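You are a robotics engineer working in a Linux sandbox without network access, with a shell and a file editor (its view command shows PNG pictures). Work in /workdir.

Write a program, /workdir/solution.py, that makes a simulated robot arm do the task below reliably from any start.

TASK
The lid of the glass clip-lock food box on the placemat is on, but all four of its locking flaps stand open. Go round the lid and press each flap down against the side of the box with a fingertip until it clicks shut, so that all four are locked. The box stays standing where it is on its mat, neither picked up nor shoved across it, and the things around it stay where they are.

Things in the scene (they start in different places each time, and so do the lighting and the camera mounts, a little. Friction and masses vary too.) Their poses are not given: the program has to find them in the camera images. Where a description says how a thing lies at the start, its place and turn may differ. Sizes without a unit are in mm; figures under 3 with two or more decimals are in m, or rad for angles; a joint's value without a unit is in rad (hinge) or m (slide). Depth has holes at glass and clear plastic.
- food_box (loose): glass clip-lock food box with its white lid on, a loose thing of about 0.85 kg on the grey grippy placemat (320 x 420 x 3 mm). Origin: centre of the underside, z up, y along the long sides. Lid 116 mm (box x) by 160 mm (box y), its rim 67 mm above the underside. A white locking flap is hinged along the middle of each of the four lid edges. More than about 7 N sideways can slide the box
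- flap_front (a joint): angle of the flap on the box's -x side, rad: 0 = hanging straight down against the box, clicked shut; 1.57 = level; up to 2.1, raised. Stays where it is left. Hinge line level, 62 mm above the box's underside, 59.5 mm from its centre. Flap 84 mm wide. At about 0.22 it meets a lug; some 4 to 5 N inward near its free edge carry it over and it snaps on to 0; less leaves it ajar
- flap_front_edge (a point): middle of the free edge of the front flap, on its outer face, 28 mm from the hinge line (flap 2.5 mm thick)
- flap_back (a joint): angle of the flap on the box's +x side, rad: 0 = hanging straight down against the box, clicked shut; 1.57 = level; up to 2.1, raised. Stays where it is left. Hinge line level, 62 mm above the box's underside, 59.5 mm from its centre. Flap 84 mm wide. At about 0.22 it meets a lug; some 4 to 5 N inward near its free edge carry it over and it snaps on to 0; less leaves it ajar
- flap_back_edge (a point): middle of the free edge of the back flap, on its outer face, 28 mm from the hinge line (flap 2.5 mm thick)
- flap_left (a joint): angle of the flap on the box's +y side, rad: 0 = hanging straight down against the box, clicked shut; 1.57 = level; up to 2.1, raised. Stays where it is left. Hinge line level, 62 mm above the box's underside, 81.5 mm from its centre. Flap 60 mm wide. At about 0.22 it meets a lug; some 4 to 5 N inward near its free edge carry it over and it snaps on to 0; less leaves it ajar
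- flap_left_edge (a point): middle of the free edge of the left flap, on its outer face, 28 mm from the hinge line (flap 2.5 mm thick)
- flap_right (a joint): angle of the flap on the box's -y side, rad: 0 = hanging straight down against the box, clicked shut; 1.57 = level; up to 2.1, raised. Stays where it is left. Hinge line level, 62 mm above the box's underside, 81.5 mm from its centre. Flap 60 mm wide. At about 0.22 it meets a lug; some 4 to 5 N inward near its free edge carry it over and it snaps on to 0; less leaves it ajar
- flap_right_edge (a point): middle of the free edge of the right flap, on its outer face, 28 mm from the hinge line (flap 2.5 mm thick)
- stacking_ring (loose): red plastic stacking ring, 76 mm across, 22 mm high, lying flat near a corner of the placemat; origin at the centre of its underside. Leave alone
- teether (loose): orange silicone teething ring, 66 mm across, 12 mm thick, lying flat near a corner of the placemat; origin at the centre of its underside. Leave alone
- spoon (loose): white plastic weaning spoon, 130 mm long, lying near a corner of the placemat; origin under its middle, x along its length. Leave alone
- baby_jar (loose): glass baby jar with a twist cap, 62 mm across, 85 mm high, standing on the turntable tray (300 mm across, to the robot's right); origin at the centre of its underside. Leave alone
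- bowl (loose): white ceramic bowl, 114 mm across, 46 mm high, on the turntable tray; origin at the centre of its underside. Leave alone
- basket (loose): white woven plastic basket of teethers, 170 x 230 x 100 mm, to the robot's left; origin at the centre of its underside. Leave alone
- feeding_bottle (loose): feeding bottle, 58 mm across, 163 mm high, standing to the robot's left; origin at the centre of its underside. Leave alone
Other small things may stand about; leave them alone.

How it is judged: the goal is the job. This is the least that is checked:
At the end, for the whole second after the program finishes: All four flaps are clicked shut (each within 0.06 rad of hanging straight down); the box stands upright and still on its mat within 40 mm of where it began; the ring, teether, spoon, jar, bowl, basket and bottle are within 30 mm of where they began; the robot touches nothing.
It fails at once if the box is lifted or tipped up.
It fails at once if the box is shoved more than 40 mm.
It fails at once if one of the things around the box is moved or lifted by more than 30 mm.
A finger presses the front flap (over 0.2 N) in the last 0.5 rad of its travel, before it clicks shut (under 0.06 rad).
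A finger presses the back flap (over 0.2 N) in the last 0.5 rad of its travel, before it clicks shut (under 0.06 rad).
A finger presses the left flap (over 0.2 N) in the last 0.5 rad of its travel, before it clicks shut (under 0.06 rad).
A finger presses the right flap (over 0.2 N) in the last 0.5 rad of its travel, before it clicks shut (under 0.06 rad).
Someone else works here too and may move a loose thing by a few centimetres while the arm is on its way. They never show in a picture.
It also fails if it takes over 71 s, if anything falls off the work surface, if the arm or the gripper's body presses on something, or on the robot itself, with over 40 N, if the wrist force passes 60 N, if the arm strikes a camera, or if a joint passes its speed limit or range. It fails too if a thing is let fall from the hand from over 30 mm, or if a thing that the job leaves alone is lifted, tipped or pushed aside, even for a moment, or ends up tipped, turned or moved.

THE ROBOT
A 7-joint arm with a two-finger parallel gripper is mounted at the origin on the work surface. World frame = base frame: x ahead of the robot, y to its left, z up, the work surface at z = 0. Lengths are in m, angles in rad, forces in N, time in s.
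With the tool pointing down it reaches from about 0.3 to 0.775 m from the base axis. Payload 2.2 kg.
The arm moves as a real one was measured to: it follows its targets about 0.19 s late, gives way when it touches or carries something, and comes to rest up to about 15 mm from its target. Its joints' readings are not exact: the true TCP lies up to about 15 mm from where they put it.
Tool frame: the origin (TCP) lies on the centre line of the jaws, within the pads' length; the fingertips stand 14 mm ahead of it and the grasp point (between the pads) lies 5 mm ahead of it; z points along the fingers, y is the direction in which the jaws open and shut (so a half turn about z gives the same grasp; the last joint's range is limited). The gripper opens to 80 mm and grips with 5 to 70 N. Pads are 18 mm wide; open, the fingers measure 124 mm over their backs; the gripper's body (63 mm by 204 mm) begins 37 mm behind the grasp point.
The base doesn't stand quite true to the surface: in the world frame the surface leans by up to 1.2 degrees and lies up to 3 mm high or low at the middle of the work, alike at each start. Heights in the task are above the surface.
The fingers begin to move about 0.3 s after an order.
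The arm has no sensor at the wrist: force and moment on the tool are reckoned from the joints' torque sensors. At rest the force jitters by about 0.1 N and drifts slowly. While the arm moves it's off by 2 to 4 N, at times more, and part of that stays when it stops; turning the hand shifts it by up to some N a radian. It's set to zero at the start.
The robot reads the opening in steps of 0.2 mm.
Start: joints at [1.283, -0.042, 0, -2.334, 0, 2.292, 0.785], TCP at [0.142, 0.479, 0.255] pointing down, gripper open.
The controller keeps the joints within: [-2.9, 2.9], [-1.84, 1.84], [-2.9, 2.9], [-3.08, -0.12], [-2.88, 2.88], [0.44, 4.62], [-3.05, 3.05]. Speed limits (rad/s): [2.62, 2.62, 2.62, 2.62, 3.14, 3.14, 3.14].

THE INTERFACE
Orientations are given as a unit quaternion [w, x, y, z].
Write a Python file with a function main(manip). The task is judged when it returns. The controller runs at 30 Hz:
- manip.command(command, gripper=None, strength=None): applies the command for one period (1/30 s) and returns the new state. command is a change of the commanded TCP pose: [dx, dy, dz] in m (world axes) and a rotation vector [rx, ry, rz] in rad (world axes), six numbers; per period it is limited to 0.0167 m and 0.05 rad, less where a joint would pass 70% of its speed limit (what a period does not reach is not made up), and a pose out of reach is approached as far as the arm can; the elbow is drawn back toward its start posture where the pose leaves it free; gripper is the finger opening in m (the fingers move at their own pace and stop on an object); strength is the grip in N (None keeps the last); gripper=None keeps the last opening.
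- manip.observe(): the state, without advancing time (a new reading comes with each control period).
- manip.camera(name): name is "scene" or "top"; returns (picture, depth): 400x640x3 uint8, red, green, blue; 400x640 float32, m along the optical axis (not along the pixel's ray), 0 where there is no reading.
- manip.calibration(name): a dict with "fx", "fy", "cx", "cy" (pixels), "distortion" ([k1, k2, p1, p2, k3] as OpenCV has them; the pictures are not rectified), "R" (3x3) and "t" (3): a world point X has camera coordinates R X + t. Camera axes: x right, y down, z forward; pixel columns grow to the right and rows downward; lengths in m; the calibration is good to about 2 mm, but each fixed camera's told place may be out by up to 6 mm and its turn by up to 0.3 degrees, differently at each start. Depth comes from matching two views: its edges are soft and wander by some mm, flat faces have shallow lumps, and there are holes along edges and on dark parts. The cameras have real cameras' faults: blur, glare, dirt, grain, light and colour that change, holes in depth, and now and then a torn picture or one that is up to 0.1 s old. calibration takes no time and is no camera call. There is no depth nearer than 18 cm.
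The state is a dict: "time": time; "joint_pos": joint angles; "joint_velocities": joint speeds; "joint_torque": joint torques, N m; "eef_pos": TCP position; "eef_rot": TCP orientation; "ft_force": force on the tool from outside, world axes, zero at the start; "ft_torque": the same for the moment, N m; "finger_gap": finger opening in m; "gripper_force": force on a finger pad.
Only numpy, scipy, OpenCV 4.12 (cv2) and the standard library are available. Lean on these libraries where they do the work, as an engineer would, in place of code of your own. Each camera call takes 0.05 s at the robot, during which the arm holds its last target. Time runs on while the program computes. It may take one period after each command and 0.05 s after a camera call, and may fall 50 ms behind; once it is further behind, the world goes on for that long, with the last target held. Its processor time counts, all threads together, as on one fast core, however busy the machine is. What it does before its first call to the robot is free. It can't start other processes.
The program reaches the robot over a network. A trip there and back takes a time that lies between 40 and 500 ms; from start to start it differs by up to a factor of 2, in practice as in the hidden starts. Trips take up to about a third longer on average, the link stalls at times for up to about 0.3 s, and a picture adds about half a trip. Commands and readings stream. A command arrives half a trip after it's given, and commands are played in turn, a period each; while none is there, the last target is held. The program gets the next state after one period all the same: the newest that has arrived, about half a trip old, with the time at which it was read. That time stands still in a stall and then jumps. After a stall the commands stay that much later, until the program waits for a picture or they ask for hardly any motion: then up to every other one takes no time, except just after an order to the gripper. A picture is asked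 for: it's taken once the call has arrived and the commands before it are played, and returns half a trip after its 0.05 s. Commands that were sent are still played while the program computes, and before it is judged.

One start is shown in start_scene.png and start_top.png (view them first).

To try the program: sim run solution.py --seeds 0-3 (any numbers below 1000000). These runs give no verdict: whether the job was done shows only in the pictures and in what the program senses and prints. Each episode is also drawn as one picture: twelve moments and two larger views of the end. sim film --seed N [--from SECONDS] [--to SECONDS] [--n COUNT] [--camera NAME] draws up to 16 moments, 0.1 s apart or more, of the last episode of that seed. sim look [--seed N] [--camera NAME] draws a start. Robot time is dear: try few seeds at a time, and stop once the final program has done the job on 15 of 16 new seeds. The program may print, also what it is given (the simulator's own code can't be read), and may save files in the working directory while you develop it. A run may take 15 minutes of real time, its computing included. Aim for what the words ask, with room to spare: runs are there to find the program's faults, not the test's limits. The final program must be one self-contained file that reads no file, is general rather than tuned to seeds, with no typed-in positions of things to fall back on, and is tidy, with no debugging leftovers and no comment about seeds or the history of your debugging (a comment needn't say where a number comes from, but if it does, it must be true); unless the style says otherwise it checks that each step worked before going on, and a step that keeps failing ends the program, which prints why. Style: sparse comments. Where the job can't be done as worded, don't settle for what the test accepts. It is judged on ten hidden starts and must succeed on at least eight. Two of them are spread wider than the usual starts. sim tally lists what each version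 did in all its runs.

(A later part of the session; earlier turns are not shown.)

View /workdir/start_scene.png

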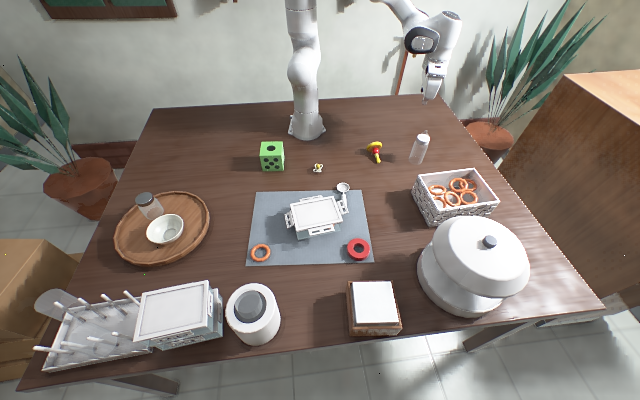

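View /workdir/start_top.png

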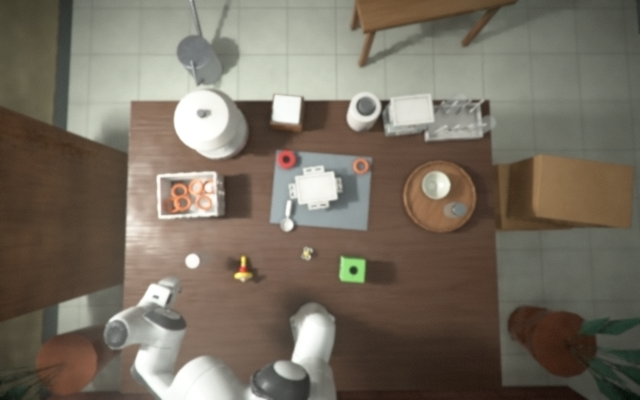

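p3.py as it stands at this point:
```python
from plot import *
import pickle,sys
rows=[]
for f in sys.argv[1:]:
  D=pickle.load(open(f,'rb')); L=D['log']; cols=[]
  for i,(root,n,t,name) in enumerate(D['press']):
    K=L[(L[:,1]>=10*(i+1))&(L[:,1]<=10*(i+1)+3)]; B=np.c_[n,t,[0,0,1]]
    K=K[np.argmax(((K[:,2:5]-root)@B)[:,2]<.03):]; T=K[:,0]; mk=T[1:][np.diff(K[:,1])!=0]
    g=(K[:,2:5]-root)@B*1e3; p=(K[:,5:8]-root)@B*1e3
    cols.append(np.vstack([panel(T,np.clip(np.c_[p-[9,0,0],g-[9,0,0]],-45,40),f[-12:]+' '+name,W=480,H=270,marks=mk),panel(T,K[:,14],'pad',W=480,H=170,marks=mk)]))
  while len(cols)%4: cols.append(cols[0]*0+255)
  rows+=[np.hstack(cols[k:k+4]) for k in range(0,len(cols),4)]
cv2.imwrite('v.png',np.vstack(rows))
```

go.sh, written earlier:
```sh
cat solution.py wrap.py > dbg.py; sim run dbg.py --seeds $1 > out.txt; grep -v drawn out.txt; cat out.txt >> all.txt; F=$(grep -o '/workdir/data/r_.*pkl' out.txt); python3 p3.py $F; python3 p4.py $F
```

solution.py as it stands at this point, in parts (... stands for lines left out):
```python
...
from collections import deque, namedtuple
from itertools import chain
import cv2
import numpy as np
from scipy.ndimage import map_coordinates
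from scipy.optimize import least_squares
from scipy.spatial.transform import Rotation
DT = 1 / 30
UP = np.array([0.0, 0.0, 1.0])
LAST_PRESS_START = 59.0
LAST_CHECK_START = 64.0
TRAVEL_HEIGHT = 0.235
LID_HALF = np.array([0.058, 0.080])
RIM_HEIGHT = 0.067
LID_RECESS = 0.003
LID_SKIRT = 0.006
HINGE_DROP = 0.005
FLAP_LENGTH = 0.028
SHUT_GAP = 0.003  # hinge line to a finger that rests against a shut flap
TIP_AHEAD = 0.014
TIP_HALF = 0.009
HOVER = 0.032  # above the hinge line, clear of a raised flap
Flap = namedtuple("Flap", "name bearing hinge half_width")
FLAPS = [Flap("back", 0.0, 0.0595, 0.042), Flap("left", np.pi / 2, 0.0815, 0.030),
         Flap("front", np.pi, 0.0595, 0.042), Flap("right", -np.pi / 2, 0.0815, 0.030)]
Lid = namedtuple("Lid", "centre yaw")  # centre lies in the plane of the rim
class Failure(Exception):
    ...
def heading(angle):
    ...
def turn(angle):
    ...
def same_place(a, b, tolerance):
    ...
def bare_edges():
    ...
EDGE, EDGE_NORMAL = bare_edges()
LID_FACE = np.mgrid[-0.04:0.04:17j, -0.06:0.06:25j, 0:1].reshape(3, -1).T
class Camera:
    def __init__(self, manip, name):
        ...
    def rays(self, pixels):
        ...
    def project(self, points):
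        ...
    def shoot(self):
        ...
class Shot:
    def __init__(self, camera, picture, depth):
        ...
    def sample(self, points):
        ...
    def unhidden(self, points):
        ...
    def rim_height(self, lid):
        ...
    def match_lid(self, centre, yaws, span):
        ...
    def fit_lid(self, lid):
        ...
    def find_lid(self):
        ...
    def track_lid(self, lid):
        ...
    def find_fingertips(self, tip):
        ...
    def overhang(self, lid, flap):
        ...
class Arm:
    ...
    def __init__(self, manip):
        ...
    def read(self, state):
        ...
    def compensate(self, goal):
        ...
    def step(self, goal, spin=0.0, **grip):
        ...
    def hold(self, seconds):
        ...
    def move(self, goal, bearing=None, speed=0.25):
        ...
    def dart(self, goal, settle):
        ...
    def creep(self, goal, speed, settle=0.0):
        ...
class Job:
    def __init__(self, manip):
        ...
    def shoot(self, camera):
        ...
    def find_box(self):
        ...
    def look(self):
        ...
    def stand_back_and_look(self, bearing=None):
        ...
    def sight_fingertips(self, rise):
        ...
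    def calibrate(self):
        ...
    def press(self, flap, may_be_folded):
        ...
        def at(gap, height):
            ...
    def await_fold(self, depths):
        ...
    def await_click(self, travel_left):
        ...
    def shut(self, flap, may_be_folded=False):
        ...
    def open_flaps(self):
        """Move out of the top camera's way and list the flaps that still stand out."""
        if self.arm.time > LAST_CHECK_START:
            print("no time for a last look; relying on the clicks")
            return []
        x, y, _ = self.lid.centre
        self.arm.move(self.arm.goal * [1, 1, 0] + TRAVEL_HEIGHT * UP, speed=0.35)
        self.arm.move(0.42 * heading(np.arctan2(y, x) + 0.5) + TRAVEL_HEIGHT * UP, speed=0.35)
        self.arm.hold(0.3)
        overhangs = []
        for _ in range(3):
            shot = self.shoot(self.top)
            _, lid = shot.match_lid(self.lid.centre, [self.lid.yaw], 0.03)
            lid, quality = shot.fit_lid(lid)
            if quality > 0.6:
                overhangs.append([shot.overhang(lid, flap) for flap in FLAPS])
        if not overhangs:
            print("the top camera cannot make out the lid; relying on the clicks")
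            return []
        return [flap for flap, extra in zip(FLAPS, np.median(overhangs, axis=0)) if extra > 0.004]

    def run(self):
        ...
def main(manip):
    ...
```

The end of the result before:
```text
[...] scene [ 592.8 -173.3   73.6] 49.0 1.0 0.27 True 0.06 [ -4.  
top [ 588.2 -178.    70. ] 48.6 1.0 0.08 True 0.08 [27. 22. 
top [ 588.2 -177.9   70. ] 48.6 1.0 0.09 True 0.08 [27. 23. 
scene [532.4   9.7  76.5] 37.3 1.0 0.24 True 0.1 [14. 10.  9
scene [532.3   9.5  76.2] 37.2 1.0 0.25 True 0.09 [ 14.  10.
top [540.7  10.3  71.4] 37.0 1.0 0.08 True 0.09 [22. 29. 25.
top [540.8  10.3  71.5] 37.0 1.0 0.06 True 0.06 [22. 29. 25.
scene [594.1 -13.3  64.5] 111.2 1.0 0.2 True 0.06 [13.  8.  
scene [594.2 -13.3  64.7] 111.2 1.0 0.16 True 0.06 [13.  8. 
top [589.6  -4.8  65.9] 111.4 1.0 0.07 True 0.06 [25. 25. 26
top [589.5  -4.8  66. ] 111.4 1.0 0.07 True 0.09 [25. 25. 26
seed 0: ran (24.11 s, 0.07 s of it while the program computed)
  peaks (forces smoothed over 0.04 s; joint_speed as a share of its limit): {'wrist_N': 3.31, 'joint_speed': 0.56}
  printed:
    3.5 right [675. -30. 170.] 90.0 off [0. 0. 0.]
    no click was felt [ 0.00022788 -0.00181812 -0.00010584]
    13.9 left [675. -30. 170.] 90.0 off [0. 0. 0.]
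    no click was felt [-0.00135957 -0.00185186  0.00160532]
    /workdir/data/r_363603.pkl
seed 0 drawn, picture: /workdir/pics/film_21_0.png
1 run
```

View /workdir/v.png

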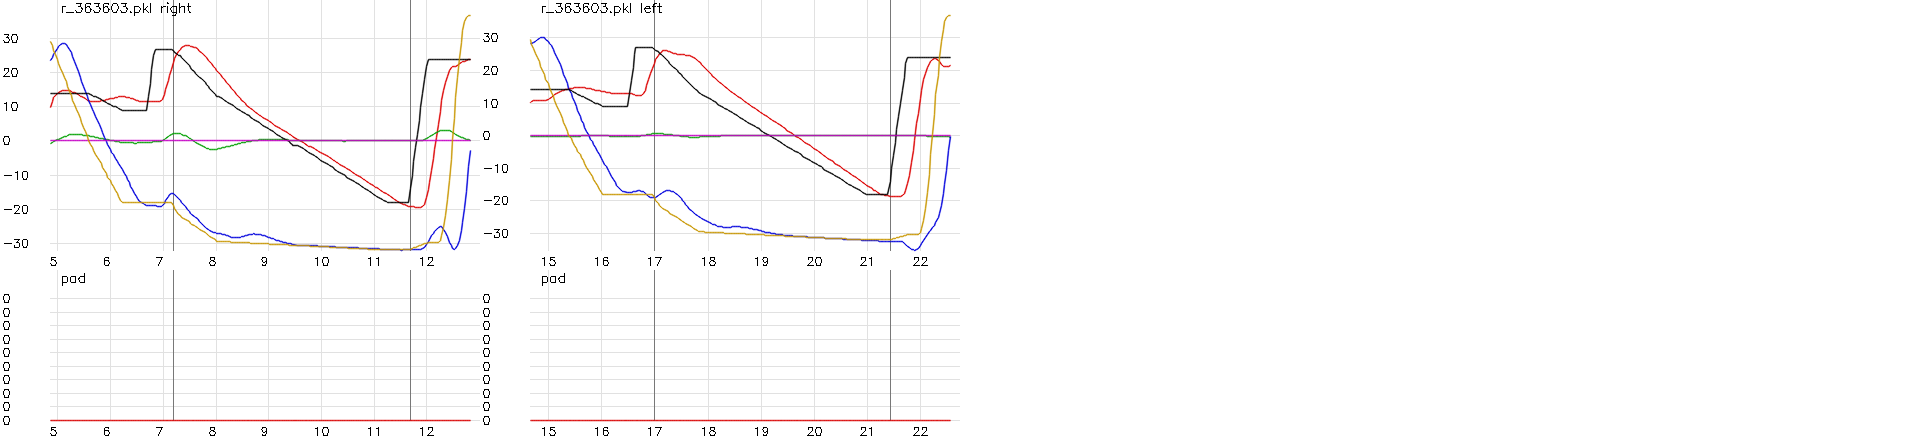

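```bash
cd /workdir; sed -i 's/self.arm.move(self.arm.goal \* \[1, 1, 0\] + TRAVEL_HEIGHT \* UP, speed=0.35)/self.arm.move(np.array([x, y, TRAVEL_HEIGHT]), speed=0.35)/' solution.py; md5sum solution.py; sh go.sh 100-107 | grep -v "flap: shut"; F=($(grep -o '/workdir/data/r_.*pkl' out.txt)); python3 p6.py ${F[@]} | grep -v err; python3 p3.py ${F[@]:0:4}; cp v.png v1.png; python3 p3.py ${F[@]:4:4}; python3 -c "
import cv2,numpy as np
w=cv2.imread('w.png'); w=np.hstack([w[:,:380],w[:,1140:]]); cv2.imwrite('w.png',cv2.resize(np.hstack([w[:1400],w[1400:]]),None,fx=.8,fy=.8))"
```

View /workdir/v1.png

View /workdir/v.png

View /workdir/w.png

```text
22236450882d05e6ee66b15b2ccadee0  solution.py
seed 100: ran (44.35 s, 0.23 s of it while the program computed)
  peaks (forces smoothed over 0.04 s; joint_speed as a share of its limit): {'wrist_N': 9.2, 'joint_speed': 0.41}
  printed:
    found [561.2  15.3  72.6] 76.5
    9.0 left [561.3  15.5  72.6] 76.4 off [ 5.4 -1.4  2.5]
    16.3 right [561.4  15.5  72.6] 76.4 off [ 5.7 -1.4  2.5]
    25.1 front [561.1  15.5  72.6] 76.4 off [ 5.8 -1.5  2.5]
    32.9 back [561.7  16.   72.6] 76.2 off [ 5.8 -1.3  2.5]
    all four flaps are shut; the box is 0.5 mm from where it stood
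    overhang [-0.5 -0.6 -2.6 -1.5]
    /workdir/data/r_600009.pkl
seed 101: ran (45.96 s, 0.27 s of it while the program computed)
  peaks (forces smoothed over 0.04 s; joint_speed as a share of its limit): {'wrist_N': 11.07, 'joint_speed': 0.45}
  printed:
    found [ 620.9 -120.3   68. ] 2.2
    10.2 front [ 620.8 -120.3   68. ] 2.2 off [ 5.5 -1.7  7.6]
    17.4 back [ 621.8 -120.4   68. ] 2.1 off [ 6.2 -1.6  7.6]
    26.4 right [ 621.6 -120.5   68. ] 2.1 off [ 5.1 -1.7  7.6]
    34.4 left [ 621.6 -120.2   68. ] 1.9 off [ 5.1 -3.   7.6]
    all four flaps are shut; the box is 0.9 mm from where it stood
    overhang [-0.5  2.1 -3.1 -0.5]
    /workdir/data/r_76011.pkl
seed 102: ran (45.69 s, 0.14 s of it while the program computed)
  peaks (forces smoothed over 0.04 s; joint_speed as a share of its limit): {'wrist_N': 12.51, 'joint_speed': 0.44}
  printed:
    found [517.2  -1.2  72.2] 4.3
    9.8 front [517.3  -1.1  72.2] 4.3 off [11.   0.8  3. ]
    17.2 back [517.5  -1.1  72.2] 4.2 off [10.6  0.8  3. ]
    26.2 right [516.8  -1.2  72.2] 4.2 off [10.   0.7  3. ]
    34.4 left [517.   -0.9  72.2] 4.3 off [10.   0.6  3. ]
    all four flaps are shut; the box is 0.4 mm from where it stood
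    overhang [-0.5  0.  -1.7  0. ]
    /workdir/data/r_663145.pkl
seed 103: ran (44.76 s, 0.27 s of it while the program computed)
  peaks (forces smoothed over 0.04 s; joint_speed as a share of its limit): {'wrist_N': 10.05, 'joint_speed': 0.5}
  printed:
    found [ 520.  -189.2   60.4] 17.0
    9.1 front [ 520.3 -189.2   60.4] 17.0 off [14.5  6.3 15.8]
    16.3 back [ 520.4 -189.1   60.4] 17.0 off [14.3  6.3 15.8]
    25.6 right [ 518.9 -189.3   60.4] 16.9 off [13.3  6.  15.8]
    33.5 left [ 518.7 -189.2   60.4] 16.8 off [13.7  4.7 15.8]
    all four flaps are shut; the box is 1.1 mm from where it stood
    overhang [-0.5  0.9 -0.5  0.5]
    /workdir/data/r_425427.pkl
seed 104: ran (46.48 s, 0.27 s of it while the program computed)
  peaks (forces smoothed over 0.04 s; joint_speed as a share of its limit): {'wrist_N': 11.35, 'joint_speed': 0.41}
  printed:
    found [517.6 -22.4  66.4] 128.4
    9.7 left [517.6 -22.5  66.4] 128.4 off [ 7.8 -1.6  8.9]
    17.5 right [518.  -22.2  66.4] 128.3 off [ 8.2 -1.3  8.9]
    26.7 front [517.  -22.7  66.4] 128.3 off [ 7.9 -1.6  8.9]
    35.1 back [516.4 -22.2  66.4] 128.1 off [ 7.8 -1.4  8.9]
    all four flaps are shut; the box is 1.8 mm from where it stood
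    overhang [-0.1  0.  -1.  -1. ]
    /workdir/data/r_296187.pkl
seed 105: ran (46.4 s, 0.14 s of it while the program computed)
  peaks (forces smoothed over 0.04 s; joint_speed as a share of its limit): {'wrist_N': 10.67, 'joint_speed': 0.41}
  printed:
    found [538.4  80.9  74.4] 175.6
    9.2 back [538.6  80.9  74.4] 175.6 off [11.2  1.8  0.6]
    18.0 front [545.4  80.3  74.4] 174.4 off [12.6  1.7  0.6]
    27.2 left [544.2  80.5  74.4] 173.9 off [12.2  1.7  0.6]
    35.3 right [544.9  80.7  74.4] 174.3 off [12.2  2.2  0.6]
    all four flaps are shut; the box is 6.2 mm from where it stood
    overhang [-0.9 -1.2  0.   0.5]
    /workdir/data/r_98087.pkl
seed 106: ran (59.42 s, 0.29 s of it while the program computed)
  peaks (forces smoothed over 0.04 s; joint_speed as a share of its limit): {'wrist_N': 12.06, 'joint_speed': 0.46}
  printed:
    found [577.7 -85.6  70.3] 99.1
    10.1 left [577.5 -85.7  70.3] 99.1 off [10.8  2.4  5.1]
    17.5 right [578.2 -85.6  70.3] 99.0 off [10.8  2.4  5.1]
    26.6 front [578.4 -85.5  70.3] 99.0 off [9.6 2.2 5.1]
    34.7 back [578.4 -85.6  70.3] 99.1 off [9.7 1.3 5.1]
    right flap: still stands out
    47.0 right [577.6 -86.3  70.3] 99.1 off [9.7 1.3 5.1]
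    all four flaps are shut; the box is 5.5 mm from where it stood
    overhang [-0.7 -2.6 -0.5  2.8]
    /workdir/data/r_373085.pkl
seed 107: ran (44.49 s, 0.21 s of it while the program computed)
  peaks (forces smoothed over 0.04 s; joint_speed as a share of its limit): {'wrist_N': 11.85, 'joint_speed': 0.43}
  printed:
    found [545.1 -16.3  64. ] 73.0
    9.3 left [544.9 -16.   64. ] 72.9 off [ 5.   2.1 11.4]
    16.7 right [545.1 -16.2  64. ] 72.9 off [ 5.3  2.  11.4]
    25.4 front [545. -16.  64.] 72.6 off [ 5.2  2.  11.4]
    33.2 back [544.9 -15.7  64. ] 72.3 off [ 5.2  1.9 11.4]
    all four flaps are shut; the box is 1.0 mm from where it stood
    overhang [-0.5  1.   0.   1.5]
    /workdir/data/r_313850.pkl
8 run
r_600009.pkl walls [2.6 3.2 2.8 3. ] resid xy, gap [0.3 0.1 2.9] zmin 0.1 padmax 5.7
/r_76011.pkl walls [1.9 1.1 5.2 3.2] resid xy, gap [-0.4 -1.   2.9] zmin 0.1 padmax 4.9
r_663145.pkl walls [3.6 1.9 3.1 4.3] resid xy, gap [-0.9  0.5  3.2] zmin 0.1 padmax 5.7
r_425427.pkl walls [3.4 1.3 5.2 4. ] resid xy, gap [-0.8 -0.9  3.4] zmin 0.1 padmax 4.5
r_296187.pkl walls [2.1 2.4 2.7 4.1] resid xy, gap [-0.3  0.6  2.8] zmin 0.0 padmax 6.7
/r_98087.pkl walls [-2.8  2.2  2.2  5. ] resid xy, gap [2.6 1.1 1.7] zmin 0.1 padmax 7.8
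r_373085.pkl walls [ 3.   1.   4.6  3.1 -1.1] resid xy, gap [-1.7 -1.   2.5] zmin 0.1 padmax 6.0
r_313850.pkl walls [2.5 2.9 3.3 2.7] resid xy, gap [ 0.1 -0.3  2.8] zmin 0.3 padmax 5.4
```

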